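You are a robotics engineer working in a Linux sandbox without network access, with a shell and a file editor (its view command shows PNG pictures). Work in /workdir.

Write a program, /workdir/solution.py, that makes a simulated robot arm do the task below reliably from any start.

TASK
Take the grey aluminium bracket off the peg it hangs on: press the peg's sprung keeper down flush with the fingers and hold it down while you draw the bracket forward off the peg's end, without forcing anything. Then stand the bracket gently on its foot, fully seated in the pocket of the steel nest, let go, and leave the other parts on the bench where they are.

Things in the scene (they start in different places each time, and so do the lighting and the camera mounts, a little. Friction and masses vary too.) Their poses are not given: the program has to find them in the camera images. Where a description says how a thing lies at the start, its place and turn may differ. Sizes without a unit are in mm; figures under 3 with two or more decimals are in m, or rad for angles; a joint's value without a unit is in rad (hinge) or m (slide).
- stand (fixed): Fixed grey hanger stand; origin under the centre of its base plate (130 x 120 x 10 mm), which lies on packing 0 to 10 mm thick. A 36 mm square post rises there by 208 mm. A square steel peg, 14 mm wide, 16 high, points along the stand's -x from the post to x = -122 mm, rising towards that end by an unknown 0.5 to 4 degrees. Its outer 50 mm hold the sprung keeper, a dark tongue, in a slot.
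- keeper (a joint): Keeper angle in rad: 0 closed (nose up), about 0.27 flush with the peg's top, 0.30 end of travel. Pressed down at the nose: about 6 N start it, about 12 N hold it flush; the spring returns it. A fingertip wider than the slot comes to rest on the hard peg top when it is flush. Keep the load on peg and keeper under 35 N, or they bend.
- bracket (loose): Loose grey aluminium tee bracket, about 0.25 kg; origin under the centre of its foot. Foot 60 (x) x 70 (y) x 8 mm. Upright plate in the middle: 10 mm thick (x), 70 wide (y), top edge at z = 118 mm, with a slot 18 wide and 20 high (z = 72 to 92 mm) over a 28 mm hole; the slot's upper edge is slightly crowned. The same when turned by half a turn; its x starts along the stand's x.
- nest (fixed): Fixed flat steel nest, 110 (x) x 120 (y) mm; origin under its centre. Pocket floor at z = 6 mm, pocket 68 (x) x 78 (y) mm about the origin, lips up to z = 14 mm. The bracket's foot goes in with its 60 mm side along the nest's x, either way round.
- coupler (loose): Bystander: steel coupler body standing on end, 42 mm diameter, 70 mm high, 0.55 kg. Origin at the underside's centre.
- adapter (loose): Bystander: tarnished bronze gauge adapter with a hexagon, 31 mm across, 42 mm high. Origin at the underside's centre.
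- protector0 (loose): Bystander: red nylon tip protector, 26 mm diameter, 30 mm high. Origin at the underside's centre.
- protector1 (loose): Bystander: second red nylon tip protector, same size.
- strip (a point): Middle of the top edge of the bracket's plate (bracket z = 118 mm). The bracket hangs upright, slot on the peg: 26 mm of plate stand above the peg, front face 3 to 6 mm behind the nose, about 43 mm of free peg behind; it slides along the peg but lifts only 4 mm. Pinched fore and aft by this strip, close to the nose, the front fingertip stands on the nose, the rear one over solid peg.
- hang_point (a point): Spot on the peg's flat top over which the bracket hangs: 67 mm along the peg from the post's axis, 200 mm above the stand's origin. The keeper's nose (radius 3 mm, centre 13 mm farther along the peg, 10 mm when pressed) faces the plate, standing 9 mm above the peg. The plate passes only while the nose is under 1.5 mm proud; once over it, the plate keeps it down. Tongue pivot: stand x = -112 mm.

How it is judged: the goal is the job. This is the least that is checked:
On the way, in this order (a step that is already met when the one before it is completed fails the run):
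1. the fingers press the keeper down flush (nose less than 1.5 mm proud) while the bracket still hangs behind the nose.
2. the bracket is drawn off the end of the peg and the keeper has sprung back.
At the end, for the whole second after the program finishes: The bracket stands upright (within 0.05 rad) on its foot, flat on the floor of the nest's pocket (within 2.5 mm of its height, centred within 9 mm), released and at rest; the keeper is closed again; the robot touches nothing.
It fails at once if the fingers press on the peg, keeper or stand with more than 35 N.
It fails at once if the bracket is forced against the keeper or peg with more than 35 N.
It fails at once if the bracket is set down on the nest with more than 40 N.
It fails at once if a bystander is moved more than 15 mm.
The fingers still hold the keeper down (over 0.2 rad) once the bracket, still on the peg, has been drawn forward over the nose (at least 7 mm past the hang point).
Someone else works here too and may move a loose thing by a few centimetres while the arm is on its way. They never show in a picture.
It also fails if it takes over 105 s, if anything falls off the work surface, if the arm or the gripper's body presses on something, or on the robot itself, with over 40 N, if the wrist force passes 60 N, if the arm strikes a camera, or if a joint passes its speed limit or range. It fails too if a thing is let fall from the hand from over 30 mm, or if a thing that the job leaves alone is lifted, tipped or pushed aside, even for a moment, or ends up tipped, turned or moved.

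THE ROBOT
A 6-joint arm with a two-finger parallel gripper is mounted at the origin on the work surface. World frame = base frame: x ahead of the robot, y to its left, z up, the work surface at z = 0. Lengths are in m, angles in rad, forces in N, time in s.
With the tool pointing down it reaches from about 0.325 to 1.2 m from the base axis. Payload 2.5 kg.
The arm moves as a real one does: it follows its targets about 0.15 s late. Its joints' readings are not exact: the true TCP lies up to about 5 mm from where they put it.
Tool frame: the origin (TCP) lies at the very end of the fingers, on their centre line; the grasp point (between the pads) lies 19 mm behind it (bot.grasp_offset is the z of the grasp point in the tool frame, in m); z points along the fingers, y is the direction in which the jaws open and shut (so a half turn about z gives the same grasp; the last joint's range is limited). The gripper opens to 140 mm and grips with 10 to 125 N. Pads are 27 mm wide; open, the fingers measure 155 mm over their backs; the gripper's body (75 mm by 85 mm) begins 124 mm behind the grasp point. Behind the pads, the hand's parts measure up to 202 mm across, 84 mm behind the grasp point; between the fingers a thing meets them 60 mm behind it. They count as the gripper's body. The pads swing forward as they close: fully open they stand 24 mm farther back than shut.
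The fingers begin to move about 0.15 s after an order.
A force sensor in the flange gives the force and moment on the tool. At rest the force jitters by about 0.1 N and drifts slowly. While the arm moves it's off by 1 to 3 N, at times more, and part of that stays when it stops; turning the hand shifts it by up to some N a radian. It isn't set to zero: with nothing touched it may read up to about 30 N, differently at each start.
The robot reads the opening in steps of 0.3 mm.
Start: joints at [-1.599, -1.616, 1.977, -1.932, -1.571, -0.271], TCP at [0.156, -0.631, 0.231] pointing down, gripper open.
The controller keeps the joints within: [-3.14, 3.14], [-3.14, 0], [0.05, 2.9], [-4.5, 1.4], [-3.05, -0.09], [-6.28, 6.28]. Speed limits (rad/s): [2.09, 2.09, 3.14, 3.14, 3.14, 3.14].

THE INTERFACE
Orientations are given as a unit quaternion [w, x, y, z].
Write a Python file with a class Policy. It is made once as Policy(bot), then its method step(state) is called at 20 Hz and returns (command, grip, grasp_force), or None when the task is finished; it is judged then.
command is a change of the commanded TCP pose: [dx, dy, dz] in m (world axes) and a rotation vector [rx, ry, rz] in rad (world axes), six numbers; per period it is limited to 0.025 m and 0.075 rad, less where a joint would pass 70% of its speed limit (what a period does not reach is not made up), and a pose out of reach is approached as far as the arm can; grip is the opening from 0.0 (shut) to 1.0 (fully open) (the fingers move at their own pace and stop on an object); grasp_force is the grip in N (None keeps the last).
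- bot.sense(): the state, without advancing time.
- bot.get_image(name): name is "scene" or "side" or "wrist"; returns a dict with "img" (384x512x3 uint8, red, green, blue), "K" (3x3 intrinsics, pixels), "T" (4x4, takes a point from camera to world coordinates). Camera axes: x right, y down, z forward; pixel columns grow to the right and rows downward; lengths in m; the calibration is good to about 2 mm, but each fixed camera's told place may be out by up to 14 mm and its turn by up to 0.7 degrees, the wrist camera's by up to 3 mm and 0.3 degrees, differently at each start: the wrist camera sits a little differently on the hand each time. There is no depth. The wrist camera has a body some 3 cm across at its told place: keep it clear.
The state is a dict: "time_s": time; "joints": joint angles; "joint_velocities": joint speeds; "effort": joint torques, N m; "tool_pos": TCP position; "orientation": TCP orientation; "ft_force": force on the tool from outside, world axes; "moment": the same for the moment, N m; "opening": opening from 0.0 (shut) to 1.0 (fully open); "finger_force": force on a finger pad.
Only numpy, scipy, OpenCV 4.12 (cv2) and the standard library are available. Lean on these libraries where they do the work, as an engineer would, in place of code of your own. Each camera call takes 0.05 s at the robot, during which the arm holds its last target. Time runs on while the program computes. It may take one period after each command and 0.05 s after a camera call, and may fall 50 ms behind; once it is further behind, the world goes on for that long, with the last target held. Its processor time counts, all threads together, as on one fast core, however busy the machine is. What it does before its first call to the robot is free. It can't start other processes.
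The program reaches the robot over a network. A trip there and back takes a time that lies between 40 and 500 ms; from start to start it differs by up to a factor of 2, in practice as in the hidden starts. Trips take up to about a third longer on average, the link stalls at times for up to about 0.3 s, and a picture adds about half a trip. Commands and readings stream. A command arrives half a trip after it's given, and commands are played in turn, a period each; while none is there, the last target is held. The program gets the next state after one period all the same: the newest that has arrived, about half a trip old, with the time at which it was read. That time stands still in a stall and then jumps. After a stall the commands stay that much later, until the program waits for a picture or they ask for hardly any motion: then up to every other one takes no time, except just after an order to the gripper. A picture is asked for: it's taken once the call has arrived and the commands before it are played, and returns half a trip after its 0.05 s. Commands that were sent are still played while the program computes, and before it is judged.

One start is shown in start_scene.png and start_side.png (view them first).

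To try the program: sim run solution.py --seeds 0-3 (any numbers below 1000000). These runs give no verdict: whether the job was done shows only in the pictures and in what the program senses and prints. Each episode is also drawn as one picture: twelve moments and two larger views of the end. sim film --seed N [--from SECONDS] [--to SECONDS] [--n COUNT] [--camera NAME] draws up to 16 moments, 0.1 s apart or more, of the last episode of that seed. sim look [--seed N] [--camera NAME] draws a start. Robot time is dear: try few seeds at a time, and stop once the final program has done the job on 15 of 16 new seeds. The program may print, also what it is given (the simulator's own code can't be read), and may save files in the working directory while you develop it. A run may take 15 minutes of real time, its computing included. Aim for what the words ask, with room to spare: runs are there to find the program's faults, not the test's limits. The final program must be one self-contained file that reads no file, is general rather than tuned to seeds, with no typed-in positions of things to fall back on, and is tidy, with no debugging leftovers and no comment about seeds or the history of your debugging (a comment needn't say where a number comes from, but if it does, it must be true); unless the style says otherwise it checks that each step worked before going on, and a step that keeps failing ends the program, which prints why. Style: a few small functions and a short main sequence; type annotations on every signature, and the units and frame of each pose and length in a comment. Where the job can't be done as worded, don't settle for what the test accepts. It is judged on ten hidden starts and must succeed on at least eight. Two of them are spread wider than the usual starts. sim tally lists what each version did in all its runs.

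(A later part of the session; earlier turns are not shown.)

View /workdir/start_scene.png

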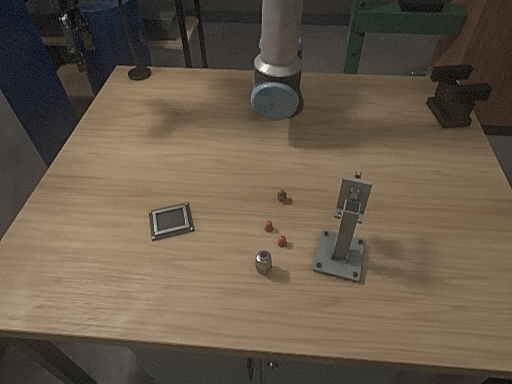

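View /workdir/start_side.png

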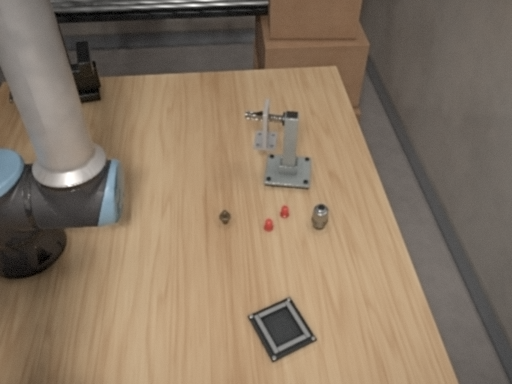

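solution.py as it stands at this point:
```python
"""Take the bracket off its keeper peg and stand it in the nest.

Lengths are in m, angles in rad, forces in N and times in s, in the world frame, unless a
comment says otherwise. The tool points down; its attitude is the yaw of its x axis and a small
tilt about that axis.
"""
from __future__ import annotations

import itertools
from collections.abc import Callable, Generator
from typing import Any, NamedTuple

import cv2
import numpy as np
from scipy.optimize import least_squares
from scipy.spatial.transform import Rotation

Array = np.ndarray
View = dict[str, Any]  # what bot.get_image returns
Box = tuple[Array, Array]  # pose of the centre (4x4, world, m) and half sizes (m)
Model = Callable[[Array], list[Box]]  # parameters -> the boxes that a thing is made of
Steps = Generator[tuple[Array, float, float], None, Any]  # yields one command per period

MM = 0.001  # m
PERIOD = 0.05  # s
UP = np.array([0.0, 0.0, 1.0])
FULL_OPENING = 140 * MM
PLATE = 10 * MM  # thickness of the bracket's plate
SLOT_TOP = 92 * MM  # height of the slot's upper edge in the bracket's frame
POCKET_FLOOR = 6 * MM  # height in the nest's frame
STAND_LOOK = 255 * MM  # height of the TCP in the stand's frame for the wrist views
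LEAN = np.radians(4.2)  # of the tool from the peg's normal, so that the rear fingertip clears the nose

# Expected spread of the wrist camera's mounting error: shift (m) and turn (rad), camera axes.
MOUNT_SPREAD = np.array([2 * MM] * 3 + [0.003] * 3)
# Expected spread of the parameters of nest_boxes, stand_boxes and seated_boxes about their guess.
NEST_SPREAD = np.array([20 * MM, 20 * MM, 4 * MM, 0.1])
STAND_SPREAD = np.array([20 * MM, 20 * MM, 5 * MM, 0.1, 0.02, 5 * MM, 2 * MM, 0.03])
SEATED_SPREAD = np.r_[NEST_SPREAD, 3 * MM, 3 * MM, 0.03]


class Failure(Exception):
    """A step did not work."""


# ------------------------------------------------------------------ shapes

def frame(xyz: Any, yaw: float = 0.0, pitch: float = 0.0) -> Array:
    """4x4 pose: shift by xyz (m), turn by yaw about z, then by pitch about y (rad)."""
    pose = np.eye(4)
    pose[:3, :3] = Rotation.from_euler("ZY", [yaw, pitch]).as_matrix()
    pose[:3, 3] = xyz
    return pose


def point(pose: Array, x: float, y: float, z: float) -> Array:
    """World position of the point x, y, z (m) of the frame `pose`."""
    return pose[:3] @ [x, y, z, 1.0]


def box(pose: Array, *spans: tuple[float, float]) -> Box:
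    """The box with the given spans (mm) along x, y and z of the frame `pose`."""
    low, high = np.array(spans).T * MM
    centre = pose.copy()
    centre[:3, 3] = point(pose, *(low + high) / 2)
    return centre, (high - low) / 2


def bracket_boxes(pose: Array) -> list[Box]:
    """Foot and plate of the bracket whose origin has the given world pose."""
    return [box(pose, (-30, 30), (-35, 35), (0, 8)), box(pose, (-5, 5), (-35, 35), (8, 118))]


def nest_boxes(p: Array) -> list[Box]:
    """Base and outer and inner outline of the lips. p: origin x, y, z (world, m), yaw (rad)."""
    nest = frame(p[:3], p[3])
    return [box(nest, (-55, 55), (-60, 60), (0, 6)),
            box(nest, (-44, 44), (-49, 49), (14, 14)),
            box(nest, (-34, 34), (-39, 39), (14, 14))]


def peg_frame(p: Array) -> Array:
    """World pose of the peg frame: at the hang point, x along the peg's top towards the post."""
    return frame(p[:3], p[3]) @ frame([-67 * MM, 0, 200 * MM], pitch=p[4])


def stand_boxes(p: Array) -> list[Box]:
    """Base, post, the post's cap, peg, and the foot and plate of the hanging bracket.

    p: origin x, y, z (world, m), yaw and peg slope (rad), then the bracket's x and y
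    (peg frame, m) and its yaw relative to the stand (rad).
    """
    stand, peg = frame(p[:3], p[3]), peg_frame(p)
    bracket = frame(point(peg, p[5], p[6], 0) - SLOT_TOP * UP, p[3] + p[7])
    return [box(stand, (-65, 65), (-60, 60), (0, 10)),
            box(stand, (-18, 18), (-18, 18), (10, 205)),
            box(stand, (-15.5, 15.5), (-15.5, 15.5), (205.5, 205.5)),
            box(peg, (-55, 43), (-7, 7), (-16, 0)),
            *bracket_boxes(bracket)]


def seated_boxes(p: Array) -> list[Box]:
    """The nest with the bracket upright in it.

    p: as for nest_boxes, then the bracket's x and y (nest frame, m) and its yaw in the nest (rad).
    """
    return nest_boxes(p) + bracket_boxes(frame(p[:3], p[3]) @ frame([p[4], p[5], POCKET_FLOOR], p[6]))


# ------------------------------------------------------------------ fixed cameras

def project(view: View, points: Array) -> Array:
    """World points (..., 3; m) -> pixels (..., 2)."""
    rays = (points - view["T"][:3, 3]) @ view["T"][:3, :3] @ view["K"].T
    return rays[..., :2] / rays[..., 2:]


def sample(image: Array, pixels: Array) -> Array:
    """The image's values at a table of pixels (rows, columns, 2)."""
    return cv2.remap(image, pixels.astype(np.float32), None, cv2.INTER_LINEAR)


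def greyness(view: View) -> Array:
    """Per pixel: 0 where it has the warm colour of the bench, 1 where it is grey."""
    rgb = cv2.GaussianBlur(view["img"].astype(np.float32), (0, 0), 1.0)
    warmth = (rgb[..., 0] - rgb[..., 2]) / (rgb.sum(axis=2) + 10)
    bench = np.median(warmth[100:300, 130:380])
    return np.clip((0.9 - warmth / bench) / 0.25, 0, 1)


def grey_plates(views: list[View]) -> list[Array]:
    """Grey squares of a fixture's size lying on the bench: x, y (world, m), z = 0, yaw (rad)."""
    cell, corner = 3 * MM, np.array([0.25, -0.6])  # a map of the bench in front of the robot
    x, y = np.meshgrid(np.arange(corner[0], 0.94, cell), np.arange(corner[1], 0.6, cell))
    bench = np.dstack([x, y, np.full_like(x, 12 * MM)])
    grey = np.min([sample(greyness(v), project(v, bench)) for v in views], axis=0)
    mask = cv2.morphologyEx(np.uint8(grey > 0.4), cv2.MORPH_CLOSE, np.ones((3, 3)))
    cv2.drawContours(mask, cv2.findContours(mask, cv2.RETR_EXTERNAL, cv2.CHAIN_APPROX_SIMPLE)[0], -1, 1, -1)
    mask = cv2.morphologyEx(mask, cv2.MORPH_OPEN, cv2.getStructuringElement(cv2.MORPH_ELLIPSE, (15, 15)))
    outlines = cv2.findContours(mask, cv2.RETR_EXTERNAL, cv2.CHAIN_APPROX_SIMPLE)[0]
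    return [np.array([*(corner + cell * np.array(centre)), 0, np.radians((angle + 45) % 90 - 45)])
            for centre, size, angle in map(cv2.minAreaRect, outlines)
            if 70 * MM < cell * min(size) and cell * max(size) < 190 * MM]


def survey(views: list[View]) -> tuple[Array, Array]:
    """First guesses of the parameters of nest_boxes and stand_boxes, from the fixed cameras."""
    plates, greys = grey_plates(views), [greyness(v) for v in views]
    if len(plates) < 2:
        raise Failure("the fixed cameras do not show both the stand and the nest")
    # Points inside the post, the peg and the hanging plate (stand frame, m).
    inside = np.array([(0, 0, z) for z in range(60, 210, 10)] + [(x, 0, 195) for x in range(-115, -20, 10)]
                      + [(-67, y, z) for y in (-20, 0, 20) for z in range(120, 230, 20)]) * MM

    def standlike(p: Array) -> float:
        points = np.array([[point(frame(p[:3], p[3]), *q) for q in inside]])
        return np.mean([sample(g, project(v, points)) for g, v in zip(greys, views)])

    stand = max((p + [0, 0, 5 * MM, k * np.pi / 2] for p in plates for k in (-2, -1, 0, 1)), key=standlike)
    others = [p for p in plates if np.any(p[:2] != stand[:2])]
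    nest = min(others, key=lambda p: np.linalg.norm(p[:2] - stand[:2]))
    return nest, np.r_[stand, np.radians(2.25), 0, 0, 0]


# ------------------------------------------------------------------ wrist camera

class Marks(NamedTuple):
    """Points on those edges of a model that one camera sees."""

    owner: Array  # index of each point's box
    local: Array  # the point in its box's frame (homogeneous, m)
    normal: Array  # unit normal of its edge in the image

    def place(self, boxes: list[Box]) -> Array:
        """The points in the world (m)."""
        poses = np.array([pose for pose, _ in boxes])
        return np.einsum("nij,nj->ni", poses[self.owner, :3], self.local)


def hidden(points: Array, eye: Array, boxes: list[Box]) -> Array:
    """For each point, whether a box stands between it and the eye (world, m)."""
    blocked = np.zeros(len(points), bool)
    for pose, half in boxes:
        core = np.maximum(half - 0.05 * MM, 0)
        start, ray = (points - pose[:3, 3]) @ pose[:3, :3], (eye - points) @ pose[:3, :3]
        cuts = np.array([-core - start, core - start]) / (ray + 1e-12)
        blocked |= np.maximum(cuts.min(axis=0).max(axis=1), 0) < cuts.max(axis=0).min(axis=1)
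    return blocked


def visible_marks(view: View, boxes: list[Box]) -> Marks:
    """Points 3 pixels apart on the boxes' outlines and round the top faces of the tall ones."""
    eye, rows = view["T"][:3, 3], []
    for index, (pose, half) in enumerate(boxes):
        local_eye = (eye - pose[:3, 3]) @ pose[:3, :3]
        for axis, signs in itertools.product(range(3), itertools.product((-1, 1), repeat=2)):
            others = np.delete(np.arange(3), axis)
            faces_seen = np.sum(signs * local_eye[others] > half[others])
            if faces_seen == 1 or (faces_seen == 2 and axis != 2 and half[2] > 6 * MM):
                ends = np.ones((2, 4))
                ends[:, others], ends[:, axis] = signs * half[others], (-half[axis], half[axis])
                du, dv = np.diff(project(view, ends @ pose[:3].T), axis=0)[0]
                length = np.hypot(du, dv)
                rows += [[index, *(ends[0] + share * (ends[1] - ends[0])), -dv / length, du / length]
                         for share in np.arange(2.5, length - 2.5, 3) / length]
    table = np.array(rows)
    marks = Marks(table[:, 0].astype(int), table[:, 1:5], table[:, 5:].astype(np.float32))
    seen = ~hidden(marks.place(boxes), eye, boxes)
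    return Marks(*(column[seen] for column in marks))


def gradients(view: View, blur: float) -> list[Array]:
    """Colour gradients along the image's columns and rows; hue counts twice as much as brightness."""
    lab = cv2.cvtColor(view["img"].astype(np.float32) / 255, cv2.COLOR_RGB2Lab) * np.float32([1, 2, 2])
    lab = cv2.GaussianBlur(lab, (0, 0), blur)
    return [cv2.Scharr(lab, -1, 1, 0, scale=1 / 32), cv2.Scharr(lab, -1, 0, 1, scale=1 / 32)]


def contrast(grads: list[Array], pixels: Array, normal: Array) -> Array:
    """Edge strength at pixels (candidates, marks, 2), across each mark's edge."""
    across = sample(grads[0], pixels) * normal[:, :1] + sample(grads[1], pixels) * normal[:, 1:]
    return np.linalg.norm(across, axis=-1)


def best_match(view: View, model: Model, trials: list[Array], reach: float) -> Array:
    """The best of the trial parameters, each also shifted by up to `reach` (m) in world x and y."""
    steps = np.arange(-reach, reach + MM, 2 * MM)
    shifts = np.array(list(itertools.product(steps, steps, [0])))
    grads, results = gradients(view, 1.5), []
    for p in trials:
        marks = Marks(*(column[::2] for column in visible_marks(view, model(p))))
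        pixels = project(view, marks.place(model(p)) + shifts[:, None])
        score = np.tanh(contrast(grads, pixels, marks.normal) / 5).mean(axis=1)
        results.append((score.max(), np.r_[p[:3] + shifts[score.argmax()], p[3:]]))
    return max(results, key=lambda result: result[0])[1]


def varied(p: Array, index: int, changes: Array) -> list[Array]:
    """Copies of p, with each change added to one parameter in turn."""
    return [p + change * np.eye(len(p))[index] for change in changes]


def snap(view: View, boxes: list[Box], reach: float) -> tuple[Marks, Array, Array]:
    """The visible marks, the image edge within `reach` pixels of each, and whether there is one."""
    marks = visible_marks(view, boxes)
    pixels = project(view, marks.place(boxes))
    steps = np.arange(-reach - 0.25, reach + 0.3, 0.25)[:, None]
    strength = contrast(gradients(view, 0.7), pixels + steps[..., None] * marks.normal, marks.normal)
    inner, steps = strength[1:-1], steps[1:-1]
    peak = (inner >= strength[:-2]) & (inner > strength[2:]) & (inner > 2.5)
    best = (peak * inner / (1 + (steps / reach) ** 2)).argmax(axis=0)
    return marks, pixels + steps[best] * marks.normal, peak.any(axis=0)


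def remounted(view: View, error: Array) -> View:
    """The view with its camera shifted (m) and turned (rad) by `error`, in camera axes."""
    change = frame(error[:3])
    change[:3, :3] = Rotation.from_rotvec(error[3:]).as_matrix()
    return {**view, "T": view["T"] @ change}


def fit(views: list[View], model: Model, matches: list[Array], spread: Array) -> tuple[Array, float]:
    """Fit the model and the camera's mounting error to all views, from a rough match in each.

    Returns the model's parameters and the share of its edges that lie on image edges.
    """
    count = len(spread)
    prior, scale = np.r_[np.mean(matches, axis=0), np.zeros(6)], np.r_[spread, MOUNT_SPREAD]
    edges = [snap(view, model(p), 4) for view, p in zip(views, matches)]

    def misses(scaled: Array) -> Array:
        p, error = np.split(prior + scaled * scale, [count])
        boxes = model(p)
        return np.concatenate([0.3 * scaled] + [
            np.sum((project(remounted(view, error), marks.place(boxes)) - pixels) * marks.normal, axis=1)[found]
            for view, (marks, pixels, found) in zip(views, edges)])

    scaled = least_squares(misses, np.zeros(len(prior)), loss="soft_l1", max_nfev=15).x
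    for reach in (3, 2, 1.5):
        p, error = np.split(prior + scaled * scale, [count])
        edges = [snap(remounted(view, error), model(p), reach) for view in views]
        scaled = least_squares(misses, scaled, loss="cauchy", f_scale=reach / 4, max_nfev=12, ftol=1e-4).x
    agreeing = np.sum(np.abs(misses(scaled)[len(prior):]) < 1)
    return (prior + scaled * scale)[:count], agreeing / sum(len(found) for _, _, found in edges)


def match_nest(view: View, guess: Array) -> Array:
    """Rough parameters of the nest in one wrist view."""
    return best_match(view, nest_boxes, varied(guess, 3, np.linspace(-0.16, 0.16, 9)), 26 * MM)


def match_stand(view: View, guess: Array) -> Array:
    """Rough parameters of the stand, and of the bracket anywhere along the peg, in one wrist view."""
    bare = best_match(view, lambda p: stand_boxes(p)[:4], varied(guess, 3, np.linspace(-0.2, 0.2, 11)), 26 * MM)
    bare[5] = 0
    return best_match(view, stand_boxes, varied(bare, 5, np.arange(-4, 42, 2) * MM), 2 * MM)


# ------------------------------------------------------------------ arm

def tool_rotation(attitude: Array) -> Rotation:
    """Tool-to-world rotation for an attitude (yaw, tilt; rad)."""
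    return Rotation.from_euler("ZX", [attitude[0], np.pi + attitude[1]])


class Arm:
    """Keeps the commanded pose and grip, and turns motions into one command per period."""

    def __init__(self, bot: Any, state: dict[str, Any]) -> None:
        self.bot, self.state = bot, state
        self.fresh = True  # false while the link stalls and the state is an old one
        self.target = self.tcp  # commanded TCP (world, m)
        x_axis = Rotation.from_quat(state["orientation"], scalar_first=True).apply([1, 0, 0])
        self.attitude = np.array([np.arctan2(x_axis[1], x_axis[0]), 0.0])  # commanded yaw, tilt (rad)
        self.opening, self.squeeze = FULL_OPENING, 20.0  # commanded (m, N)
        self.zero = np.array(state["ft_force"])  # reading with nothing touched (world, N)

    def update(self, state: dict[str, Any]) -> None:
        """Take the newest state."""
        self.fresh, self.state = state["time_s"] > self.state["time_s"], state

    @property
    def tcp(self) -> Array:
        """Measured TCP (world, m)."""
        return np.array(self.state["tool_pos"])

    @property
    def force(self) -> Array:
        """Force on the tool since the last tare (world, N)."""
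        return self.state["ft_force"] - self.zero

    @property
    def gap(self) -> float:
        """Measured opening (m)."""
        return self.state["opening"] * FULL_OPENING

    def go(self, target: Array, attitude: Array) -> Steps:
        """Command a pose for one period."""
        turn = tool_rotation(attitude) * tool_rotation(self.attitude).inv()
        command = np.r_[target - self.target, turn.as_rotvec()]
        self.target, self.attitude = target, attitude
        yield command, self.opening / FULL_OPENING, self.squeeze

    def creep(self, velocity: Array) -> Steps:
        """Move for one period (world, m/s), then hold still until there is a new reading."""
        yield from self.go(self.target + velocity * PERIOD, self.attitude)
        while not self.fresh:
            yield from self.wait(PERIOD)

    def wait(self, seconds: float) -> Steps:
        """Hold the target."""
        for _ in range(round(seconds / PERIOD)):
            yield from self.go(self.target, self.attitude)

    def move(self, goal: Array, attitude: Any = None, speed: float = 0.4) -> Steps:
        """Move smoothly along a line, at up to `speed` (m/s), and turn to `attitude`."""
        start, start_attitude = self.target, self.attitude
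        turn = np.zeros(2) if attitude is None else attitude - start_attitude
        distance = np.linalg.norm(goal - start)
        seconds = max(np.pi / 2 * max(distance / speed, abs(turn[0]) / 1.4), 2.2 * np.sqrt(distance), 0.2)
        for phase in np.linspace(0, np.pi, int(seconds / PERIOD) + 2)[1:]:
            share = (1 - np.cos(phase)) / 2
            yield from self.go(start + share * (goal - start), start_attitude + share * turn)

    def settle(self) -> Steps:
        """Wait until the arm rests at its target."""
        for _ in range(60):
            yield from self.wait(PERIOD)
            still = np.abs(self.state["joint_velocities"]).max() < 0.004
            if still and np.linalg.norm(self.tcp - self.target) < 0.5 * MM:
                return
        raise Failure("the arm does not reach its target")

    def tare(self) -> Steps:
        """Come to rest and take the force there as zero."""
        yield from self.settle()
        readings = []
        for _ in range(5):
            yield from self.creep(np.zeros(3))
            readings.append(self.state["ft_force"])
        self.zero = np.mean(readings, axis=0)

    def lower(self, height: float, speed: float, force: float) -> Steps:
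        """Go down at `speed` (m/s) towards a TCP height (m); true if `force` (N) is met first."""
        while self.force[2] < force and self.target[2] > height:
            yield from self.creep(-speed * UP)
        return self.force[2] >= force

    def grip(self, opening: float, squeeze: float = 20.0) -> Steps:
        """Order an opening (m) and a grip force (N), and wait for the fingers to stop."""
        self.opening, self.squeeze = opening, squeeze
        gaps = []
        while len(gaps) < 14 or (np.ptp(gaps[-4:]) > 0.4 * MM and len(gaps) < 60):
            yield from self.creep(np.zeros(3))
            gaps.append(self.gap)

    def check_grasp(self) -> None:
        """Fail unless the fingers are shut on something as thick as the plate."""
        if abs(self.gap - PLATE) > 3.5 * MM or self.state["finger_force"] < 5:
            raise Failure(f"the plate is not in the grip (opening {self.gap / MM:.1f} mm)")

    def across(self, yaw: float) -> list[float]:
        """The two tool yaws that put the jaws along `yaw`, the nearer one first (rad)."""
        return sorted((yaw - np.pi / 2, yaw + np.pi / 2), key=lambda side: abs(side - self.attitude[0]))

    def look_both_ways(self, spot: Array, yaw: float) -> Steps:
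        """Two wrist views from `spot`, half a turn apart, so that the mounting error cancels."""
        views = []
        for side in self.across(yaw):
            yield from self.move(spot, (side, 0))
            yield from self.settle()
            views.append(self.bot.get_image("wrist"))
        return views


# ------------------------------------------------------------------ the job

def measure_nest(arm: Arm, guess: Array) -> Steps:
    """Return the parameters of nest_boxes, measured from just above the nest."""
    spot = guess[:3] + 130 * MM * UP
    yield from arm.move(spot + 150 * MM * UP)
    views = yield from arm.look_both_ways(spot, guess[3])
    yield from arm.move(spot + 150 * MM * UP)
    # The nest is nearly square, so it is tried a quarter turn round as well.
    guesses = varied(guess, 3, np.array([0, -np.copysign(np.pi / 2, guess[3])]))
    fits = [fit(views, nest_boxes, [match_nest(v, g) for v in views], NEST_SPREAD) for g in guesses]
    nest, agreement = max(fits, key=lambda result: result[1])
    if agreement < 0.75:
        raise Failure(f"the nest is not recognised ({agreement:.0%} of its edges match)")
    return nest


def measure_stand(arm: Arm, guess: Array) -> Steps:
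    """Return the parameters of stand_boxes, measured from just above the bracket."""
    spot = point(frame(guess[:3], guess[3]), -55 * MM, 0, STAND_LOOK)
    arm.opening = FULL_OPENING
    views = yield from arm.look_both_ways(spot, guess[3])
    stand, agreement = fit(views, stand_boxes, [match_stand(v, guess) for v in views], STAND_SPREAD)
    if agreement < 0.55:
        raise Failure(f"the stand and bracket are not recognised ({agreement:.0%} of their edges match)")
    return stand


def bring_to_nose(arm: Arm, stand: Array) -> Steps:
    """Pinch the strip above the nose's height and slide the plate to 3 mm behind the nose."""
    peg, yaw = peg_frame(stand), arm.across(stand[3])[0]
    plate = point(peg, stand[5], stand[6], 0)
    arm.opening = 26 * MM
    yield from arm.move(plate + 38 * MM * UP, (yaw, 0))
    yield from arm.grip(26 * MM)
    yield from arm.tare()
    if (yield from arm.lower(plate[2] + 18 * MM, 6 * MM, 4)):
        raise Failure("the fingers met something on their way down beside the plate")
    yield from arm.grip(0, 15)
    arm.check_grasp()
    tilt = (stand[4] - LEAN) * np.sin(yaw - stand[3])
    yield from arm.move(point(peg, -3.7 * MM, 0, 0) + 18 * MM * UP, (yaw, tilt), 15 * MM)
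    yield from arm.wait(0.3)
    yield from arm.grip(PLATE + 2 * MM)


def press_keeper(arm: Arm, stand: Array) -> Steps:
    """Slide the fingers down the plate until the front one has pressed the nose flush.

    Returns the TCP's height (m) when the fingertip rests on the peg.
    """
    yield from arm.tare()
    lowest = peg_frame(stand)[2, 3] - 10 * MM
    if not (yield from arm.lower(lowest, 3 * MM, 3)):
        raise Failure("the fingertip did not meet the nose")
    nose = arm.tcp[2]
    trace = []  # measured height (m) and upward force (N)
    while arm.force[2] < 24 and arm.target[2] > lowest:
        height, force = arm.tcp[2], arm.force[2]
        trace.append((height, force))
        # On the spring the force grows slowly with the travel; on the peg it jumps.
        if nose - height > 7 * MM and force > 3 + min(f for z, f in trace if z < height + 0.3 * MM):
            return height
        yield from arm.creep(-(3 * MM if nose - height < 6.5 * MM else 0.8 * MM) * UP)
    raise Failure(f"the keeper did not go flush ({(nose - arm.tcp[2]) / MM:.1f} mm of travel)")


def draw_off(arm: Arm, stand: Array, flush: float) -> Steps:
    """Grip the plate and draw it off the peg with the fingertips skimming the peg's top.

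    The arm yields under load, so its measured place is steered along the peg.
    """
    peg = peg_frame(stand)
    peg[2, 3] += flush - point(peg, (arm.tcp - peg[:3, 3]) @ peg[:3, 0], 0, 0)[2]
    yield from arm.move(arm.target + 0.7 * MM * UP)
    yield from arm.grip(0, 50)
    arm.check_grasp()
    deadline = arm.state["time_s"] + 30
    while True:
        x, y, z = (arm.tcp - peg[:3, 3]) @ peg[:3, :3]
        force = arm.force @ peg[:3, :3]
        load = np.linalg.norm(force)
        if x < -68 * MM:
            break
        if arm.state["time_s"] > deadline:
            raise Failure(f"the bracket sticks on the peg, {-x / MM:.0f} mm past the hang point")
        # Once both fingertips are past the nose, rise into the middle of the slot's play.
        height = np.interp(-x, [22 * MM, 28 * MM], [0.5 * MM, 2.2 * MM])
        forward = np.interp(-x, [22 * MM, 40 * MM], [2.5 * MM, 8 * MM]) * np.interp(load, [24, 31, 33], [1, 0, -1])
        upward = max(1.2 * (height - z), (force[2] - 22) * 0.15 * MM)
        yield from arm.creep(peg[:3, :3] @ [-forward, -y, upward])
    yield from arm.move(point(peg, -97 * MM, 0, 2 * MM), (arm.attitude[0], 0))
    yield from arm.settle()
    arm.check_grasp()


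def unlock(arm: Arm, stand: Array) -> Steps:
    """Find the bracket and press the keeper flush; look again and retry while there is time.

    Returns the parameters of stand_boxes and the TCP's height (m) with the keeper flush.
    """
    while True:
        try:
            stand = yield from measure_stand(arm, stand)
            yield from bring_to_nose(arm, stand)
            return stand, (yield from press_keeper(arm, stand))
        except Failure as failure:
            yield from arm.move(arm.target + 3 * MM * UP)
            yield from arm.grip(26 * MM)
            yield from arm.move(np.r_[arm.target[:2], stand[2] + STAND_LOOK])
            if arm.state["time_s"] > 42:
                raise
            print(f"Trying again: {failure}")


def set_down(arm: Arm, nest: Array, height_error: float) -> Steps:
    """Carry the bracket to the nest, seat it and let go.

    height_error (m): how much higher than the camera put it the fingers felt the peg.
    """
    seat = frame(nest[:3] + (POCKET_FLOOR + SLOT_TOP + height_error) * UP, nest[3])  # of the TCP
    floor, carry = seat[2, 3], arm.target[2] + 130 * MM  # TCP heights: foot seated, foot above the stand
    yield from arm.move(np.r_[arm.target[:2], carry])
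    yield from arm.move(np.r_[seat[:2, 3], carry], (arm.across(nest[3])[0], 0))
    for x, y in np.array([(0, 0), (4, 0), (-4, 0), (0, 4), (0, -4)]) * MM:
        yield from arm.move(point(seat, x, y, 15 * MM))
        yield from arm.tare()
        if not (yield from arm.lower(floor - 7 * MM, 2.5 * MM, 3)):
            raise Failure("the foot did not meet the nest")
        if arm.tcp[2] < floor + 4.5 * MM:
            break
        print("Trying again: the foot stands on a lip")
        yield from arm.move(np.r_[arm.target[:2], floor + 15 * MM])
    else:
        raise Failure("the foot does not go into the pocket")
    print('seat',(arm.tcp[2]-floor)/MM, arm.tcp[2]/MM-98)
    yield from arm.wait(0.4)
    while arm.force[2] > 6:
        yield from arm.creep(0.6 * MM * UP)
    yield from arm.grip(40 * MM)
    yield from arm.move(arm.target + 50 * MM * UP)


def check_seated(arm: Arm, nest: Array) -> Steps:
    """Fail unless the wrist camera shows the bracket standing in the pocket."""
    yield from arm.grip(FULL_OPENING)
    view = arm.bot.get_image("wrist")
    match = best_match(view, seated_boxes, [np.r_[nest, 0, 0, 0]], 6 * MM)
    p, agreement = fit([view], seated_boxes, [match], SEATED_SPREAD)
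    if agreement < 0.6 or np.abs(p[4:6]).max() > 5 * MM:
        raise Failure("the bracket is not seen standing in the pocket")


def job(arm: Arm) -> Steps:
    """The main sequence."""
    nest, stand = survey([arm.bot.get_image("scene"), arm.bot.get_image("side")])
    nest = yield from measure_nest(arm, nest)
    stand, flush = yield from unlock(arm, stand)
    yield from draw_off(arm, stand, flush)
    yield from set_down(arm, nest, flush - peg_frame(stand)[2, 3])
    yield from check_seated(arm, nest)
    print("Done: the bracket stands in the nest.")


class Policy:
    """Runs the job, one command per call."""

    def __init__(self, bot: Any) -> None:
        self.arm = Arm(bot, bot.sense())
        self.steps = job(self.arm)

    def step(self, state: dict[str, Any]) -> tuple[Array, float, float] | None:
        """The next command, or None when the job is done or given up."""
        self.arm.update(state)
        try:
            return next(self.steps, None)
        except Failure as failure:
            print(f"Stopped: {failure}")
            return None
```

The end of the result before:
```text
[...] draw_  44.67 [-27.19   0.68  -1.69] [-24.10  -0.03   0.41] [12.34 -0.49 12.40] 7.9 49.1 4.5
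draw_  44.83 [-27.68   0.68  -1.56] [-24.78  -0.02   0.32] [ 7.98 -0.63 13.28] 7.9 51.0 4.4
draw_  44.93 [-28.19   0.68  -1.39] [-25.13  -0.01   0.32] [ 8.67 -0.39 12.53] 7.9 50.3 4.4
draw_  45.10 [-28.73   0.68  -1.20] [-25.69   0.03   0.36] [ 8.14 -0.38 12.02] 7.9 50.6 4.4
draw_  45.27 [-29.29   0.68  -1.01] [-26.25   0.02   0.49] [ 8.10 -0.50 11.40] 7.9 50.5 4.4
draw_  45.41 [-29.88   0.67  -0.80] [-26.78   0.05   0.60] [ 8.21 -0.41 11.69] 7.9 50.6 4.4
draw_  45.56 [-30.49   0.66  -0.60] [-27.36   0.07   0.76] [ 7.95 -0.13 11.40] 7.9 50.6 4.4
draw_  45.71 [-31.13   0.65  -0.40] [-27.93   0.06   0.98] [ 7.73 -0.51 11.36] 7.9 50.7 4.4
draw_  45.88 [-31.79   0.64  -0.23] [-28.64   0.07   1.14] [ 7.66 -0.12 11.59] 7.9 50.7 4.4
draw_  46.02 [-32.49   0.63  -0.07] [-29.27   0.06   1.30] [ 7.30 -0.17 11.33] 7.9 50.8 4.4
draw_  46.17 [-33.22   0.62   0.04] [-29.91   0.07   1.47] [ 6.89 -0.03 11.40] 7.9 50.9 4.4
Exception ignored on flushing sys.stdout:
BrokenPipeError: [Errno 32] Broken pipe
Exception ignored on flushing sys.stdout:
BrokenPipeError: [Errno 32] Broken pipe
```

```bash
cd /workdir; python3 - <<'E'
s=open('solution.py').read()
s=s.replace("np.linspace(-0.16, 0.16, 9)), 26 * MM)","np.linspace(-0.4, 0.4, 17)), 30 * MM)")
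s=s.replace("np.linspace(-0.2, 0.2, 11)), 26 * MM)","np.linspace(-0.7, 0.7, 36)), 30 * MM)")
s=s.replace("[24, 31, 33]","[23, 30, 32]")
s=s.replace("to 3 mm behind the nose","to just behind the nose")
s=s.replace('''    spot = guess[:3] + 130 * MM * UP
    yield from arm.move(spot + 150 * MM * UP)
    views = yield from arm.look_both_ways(spot, guess[3])
    yield from arm.move(spot + 150 * MM * UP)
    # The nest is nearly square, so it is tried a quarter turn round as well.
    guesses = varied(guess, 3, np.array([0, -np.copysign(np.pi / 2, guess[3])]))
    fits = [fit(views, nest_boxes, [match_nest(v, g) for v in views], NEST_SPREAD) for g in guesses]
    nest, agreement = max(fits, key=lambda result: result[1])
    if agreement < 0.75:
        raise Failure(f"the nest is not recognised ({agreement:.0%} of its edges match)")
    return nest
''','''    yield from arm.move(np.r_[arm.target[:2], TRAVEL_HEIGHT])
    yield from arm.move(np.r_[nest[:2], TRAVEL_HEIGHT])
    for _ in range(2):
        views = yield from arm.look_both_ways(np.r_[nest[:2], 130 * MM], nest[3])
        # The nest is nearly square, so it is tried a quarter turn round as well.
        guesses = varied(nest, 3, np.array([0, -np.copysign(np.pi / 2, nest[3])]))
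        fits = [fit(views, nest_boxes, [match_nest(v, g) for v in views], NEST_SPREAD) for g in guesses]
        nest, agreement = max(fits, key=lambda result: result[1])
        if agreement > 0.8:
            yield from arm.move(np.r_[nest[:2], TRAVEL_HEIGHT])
            return nest
    raise Failure(f"the nest is not recognised ({agreement:.0%} of its edges match)")
''').replace("def measure_nest(arm: Arm, guess: Array)","def measure_nest(arm: Arm, nest: Array)").replace('"""Return the parameters of nest_boxes, measured from just above the nest."""','"""Return the parameters of nest_boxes, measured from just above their first guess."""')
s=s.replace("STAND_LOOK =","TRAVEL_HEIGHT = 290 * MM  # of the empty hand's TCP (world), clear of the stand\nSTAND_LOOK =",1)
s=s.replace("agreement < 0.55","agreement < 0.62")
open('solution.py','w').write(s)
E
cat > off.py <<'E'
from solution import *
import pickle,glob,time
np.set_printoptions(precision=1,suppress=True,linewidth=200)
rng=np.random.default_rng(0)
for f in sorted(glob.glob('data/r_*')):
    D=pickle.load(open(f,'rb')); n0,s0=survey([v for _,v in D['imgs'][:2]])
    for V,name,_,(p,a) in [D['fits'][0],D['fits'][2]]:
        M,mt,sp,g0,ya=(nest_boxes,match_nest,NEST_SPREAD,n0,.3) if name[0]=='n' else (stand_boxes,match_stand,STAND_SPREAD,s0,.55)
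        print(f,name,'coarse err',(g0-p)[:4]*1e3)
        for k in range(3):
            g=g0.copy(); g[:2]=p[:2]+rng.uniform(-.024,.024,2); g[3]=p[3]+rng.uniform(-ya,ya); t=time.time()
            q,b=fit(V,M,[mt(v,g) for v in V],sp); print('    ',(q-p)*1e3,round(b,2),round(time.time()-t,2))
E
OMP_NUM_THREADS=1 python3 off.py
```

```bash
cd /workdir; cat > probe.py <<'E'
import numpy as np, pickle
class Policy:
    def __init__(s,bot): s.bot=bot
    def step(s,st):
        k=int(abs(st['ft_force'][2])*1000); print(k)
        pickle.dump([s.bot.get_image(n) for n in('scene','side')],open(f'data/s_{k}.pkl','wb'))
E
sim run probe.py --seeds 100-135 | grep -c ran
cat > sv.py <<'E'
from solution import *
import pickle,glob
o=[]
sets=[(f,pickle.load(open(f,'rb'))) for f in sorted(glob.glob('data/s_*'))]+[(f,(lambda d:[d['scene'],d['side']])(pickle.load(open(f,'rb')))) for f in sorted(glob.glob('data/p*'))]
for f,V in sets:
    im=V[1]['img'][...,::-1].copy()
    try:
        n,s=survey(V); print(f,len(grey_plates(V)),n.round(2),s[:4].round(2))
        for B,c in((nest_boxes(n)[:1],(0,255,0)),(stand_boxes(s),(255,0,0))):
            for u in project(V[1],visible_marks(V[1],B).place(B)): cv2.circle(im,tuple(u.round().astype(int)),0,c,-1)
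    except Failure as e: print(f,e)
    o.append(im[40:380,170:410])
cv2.imwrite('m.png',np.vstack([np.hstack(o[i:i+8]) for i in range(0,48,8)]))
E
python3 sv.py
```

View /workdir/m.png

```text
data/r_13800.pkl nest_boxes coarse err [ 7.3 15.   0.  -5.2]
     [ 0. -0. -0.  0.] 0.95 0.57
     [-0.  -0.  -0.   0.1] 0.95 0.51
     [-0.  -0.  -0.  -0.1] 0.94 0.51
data/r_13800.pkl stand_boxes coarse err [ 1.5 13.6 -2.5  4.1]
     [-0.  -0.  -0.  -0.4  0.6  0.  -0.   0.1] 0.82 1.21
     [ 0.   0.  -0.1  0.1  4.  -0.  -0.   0.1] 0.83 1.23
     [ 0.   0.  -0.   0.4  2.1 -0.  -0.   0.2] 0.82 1.21
data/r_1412.pkl nest_boxes coarse err [  9.4  10.8  -2.7 -27.7]
     [-0.  0. -0.  0.] 0.98 0.49
     [-0.  -0.  -0.   0.1] 0.98 0.5
     [-0.   0.  -0.   0.2] 0.98 0.49
data/r_1412.pkl stand_boxes coarse err [ 6.   8.8 -0.2  6.3]
     [ 0.  -0.  -0.1 -0.2 -3.3 -0.   0.  -0.1] 0.81 1.21
     [-0.  -0.   0.  -0.3 -0.7  0.  -0.  -0.4] 0.81 1.26
     [ 0.  -0.  -0.   0.1 -0.8 -0.  -0.  -0.1] 0.81 1.25
data/r_2224.pkl nest_boxes coarse err [-9.3  3.4  0.1 13.3]
     [ 0.  -0.  -0.  -0.3] 0.98 0.55
     [ 0.  -0.  -0.  -0.3] 0.98 0.51
     [ 0.  -0.  -0.  -0.2] 0.98 0.51
data/r_2224.pkl stand_boxes coarse err [-6.9  1.7  0.6 12.1]
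     [ 0.1  0.  -0.   0.4 -0.9 -0.1  0.   0.5] 0.77 1.3
     [ 0.   0.   0.1  0.4  1.7 -0.   0.  -0.5] 0.76 1.29
     [ 0.1  0.  -0.2  0.2  0.5 -0.1 -0.   0.6] 0.76 1.25
data/r_3417.pkl nest_boxes coarse err [-11.   -5.    0.9 -16.9]
     [ 0. -0. -0.  0.] 0.95 0.52
     [-0.  -0.  -0.   0.1] 0.95 0.51
     [-0.   0.  -0.1  0.1] 0.95 0.55
data/r_3417.pkl stand_boxes coarse err [-17.8  -0.8  -1.8 -12.1]
     [-0.  -0.  -0.   0.1  0.5  0.  -0.  -1. ] 0.78 1.37
     [ 0.  -0.   0.   0.1 -0.5  0.   0.  -0.1] 0.78 1.33
     [ 0.   0.  -0.   0.1  0.4  0.  -0.  -0.5] 0.78 1.24
data/r_596.pkl nest_boxes coarse err [ 4.7 -7.3 -1.  48.9]
     [ 0.   0.  -0.   0.1] 0.97 0.54
     [ 0. -0. -0.  0.] 0.97 0.54
     [ 0.  -0.  -0.   0.1] 0.97 0.51
data/r_596.pkl stand_boxes coarse err [ 1.4  3.6 -3.2  8.6]
     [-0.   0.   0.1  0.5  1.9  0.   0.1  1. ] 0.8 1.26
     [-0.  -0.   0.1  0.   1.8  0.   0.   0.3] 0.79 1.19
     [-0.1  0.   0.1  0.4  2.6  0.1  0.  -0.1] 0.79 1.19
```

```text
36
data/s_10541.pkl 2 [0.67 0.09 0.   0.  ] [ 0.66 -0.21  0.   -0.1 ]
data/s_1089.pkl 2 [0.68 0.08 0.   0.06] [ 0.61 -0.11  0.    0.16]
data/s_11651.pkl 2 [ 0.64 -0.28  0.    0.  ] [0.55 0.17 0.   0.3 ]
data/s_12052.pkl 2 [0.57 0.24 0.   0.09] [ 0.59 -0.29  0.    0.22]
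data/s_1210.pkl 2 [ 0.59  0.17  0.   -0.24] [ 0.61 -0.2   0.    0.  ]
data/s_12340.pkl 2 [ 0.52 -0.19  0.    0.32] [ 0.59  0.13  0.   -0.1 ]
data/s_13201.pkl 2 [ 0.63 -0.24  0.    0.24] [0.66 0.14 0.   0.24]
data/s_1464.pkl 2 [ 0.68 -0.2   0.    0.  ] [ 0.68  0.12  0.   -0.12]
data/s_1791.pkl 2 [0.64 0.21 0.   0.14] [ 0.58 -0.12  0.    0.  ]
data/s_1981.pkl 2 [ 0.65 -0.29  0.   -0.4 ] [ 0.7   0.12  0.   -0.21]
data/s_2000.pkl 2 [ 0.58 -0.25  0.   -0.32] [ 0.58  0.16  0.   -0.15]
data/s_2418.pkl 2 [ 0.58 -0.25  0.   -0.12] [0.64 0.07 0.   0.12]
data/s_251.pkl 2 [ 0.51 -0.11  0.    0.3 ] [ 0.61  0.15  0.   -0.2 ]
data/s_2715.pkl 3 [ 0.42  0.11  0.   -0.79] [0.67 0.11 0.   0.  ]
data/s_3084.pkl 2 [0.66 0.27 0.   0.  ] [ 0.66 -0.04  0.    0.11]
data/s_3166.pkl 2 [ 0.58 -0.22  0.    0.39] [0.57 0.2  0.   0.17]
data/s_3839.pkl 2 [0.62 0.07 0.   0.  ] [ 0.65 -0.18  0.   -0.07]
data/s_437.pkl 2 [ 0.56 -0.08  0.   -0.09] [0.67 0.24 0.   0.06]
data/s_4477.pkl 2 [0.64 0.3  0.   0.05] [ 0.56 -0.2   0.    0.17]
data/s_4525.pkl 2 [ 0.65  0.25  0.   -0.11] [ 0.61 -0.13  0.    0.04]
data/s_4700.pkl 2 [ 0.65 -0.21  0.   -0.27] [0.53 0.09 0.   0.08]
data/s_4844.pkl 2 [ 0.55 -0.2   0.    0.  ] [ 0.64  0.13  0.   -0.21]
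data/s_4917.pkl 2 [ 0.64 -0.24  0.    0.  ] [0.57 0.14 0.   0.28]
data/s_5008.pkl 2 [ 0.63 -0.22  0.    0.34] [0.63 0.14 0.   0.32]
data/s_54.pkl 2 [ 0.65  0.21  0.   -0.07] [ 0.49 -0.27  0.    0.2 ]
data/s_540.pkl 2 [0.69 0.19 0.   0.36] [ 0.64 -0.18  0.    0.22]
data/s_578.pkl 2 [0.59 0.07 0.   0.24] [ 0.53 -0.17  0.   -0.04]
data/s_6207.pkl 2 [ 0.55 -0.26  0.    0.  ] [0.69 0.17 0.   0.  ]
data/s_6322.pkl 2 [ 0.65  0.13  0.   -0.23] [ 0.56 -0.08  0.   -0.14]
data/s_6402.pkl 2 [ 0.59  0.16  0.   -0.12] [ 0.55 -0.24  0.    0.24]
data/s_6426.pkl 2 [ 0.59 -0.06  0.    0.32] [ 0.57  0.19  0.   -0.24]
data/s_665.pkl 2 [ 0.63 -0.12  0.    0.36] [0.54 0.12 0.   0.1 ]
data/s_6773.pkl 2 [ 0.52 -0.29  0.   -0.09] [ 0.64  0.09  0.   -0.1 ]
data/s_8054.pkl 2 [ 0.53 -0.15  0.   -0.07] [ 0.61  0.17  0.   -0.22]
data/s_8454.pkl 2 [0.66 0.09 0.   0.32] [ 0.65 -0.21  0.   -0.17]
data/s_8561.pkl 2 [ 0.53 -0.09  0.   -0.2 ] [ 0.58  0.09  0.   -0.27]
data/p0.pkl 2 [ 0.62 -0.1   0.   -0.37] [ 0.62  0.21  0.   -0.24]
data/p1.pkl 2 [ 0.69  0.07  0.   -0.23] [ 0.64 -0.22  0.    0.05]
data/p10.pkl 2 [ 0.52 -0.23  0.    0.27] [ 0.58  0.24  0.   -0.22]
data/p11.pkl 2 [ 0.54 -0.17  0.   -0.29] [ 0.54  0.21  0.   -0.27]
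data/p2.pkl 2 [0.65 0.14 0.   0.  ] [ 0.61 -0.29  0.    0.26]
data/p3.pkl 2 [ 0.67 -0.18  0.    0.2 ] [ 0.65  0.25  0.   -0.29]
data/p4.pkl 2 [ 0.6  -0.27  0.   -0.28] [ 0.67  0.1   0.   -0.27]
data/p5.pkl 2 [ 0.66 -0.14  0.   -0.17] [ 0.63  0.12  0.   -0.07]
data/p6.pkl 2 [0.57 0.16 0.   0.28] [ 0.57 -0.25  0.   -0.17]
data/p7.pkl 2 [ 0.7   0.1   0.   -0.35] [ 0.67 -0.22  0.   -0.12]
data/p8.pkl 2 [ 0.66 -0.14  0.   -0.12] [0.64 0.25 0.   0.36]
data/p9.pkl 2 [0.59 0.09 0.   0.32] [ 0.54 -0.22  0.    0.17]
```

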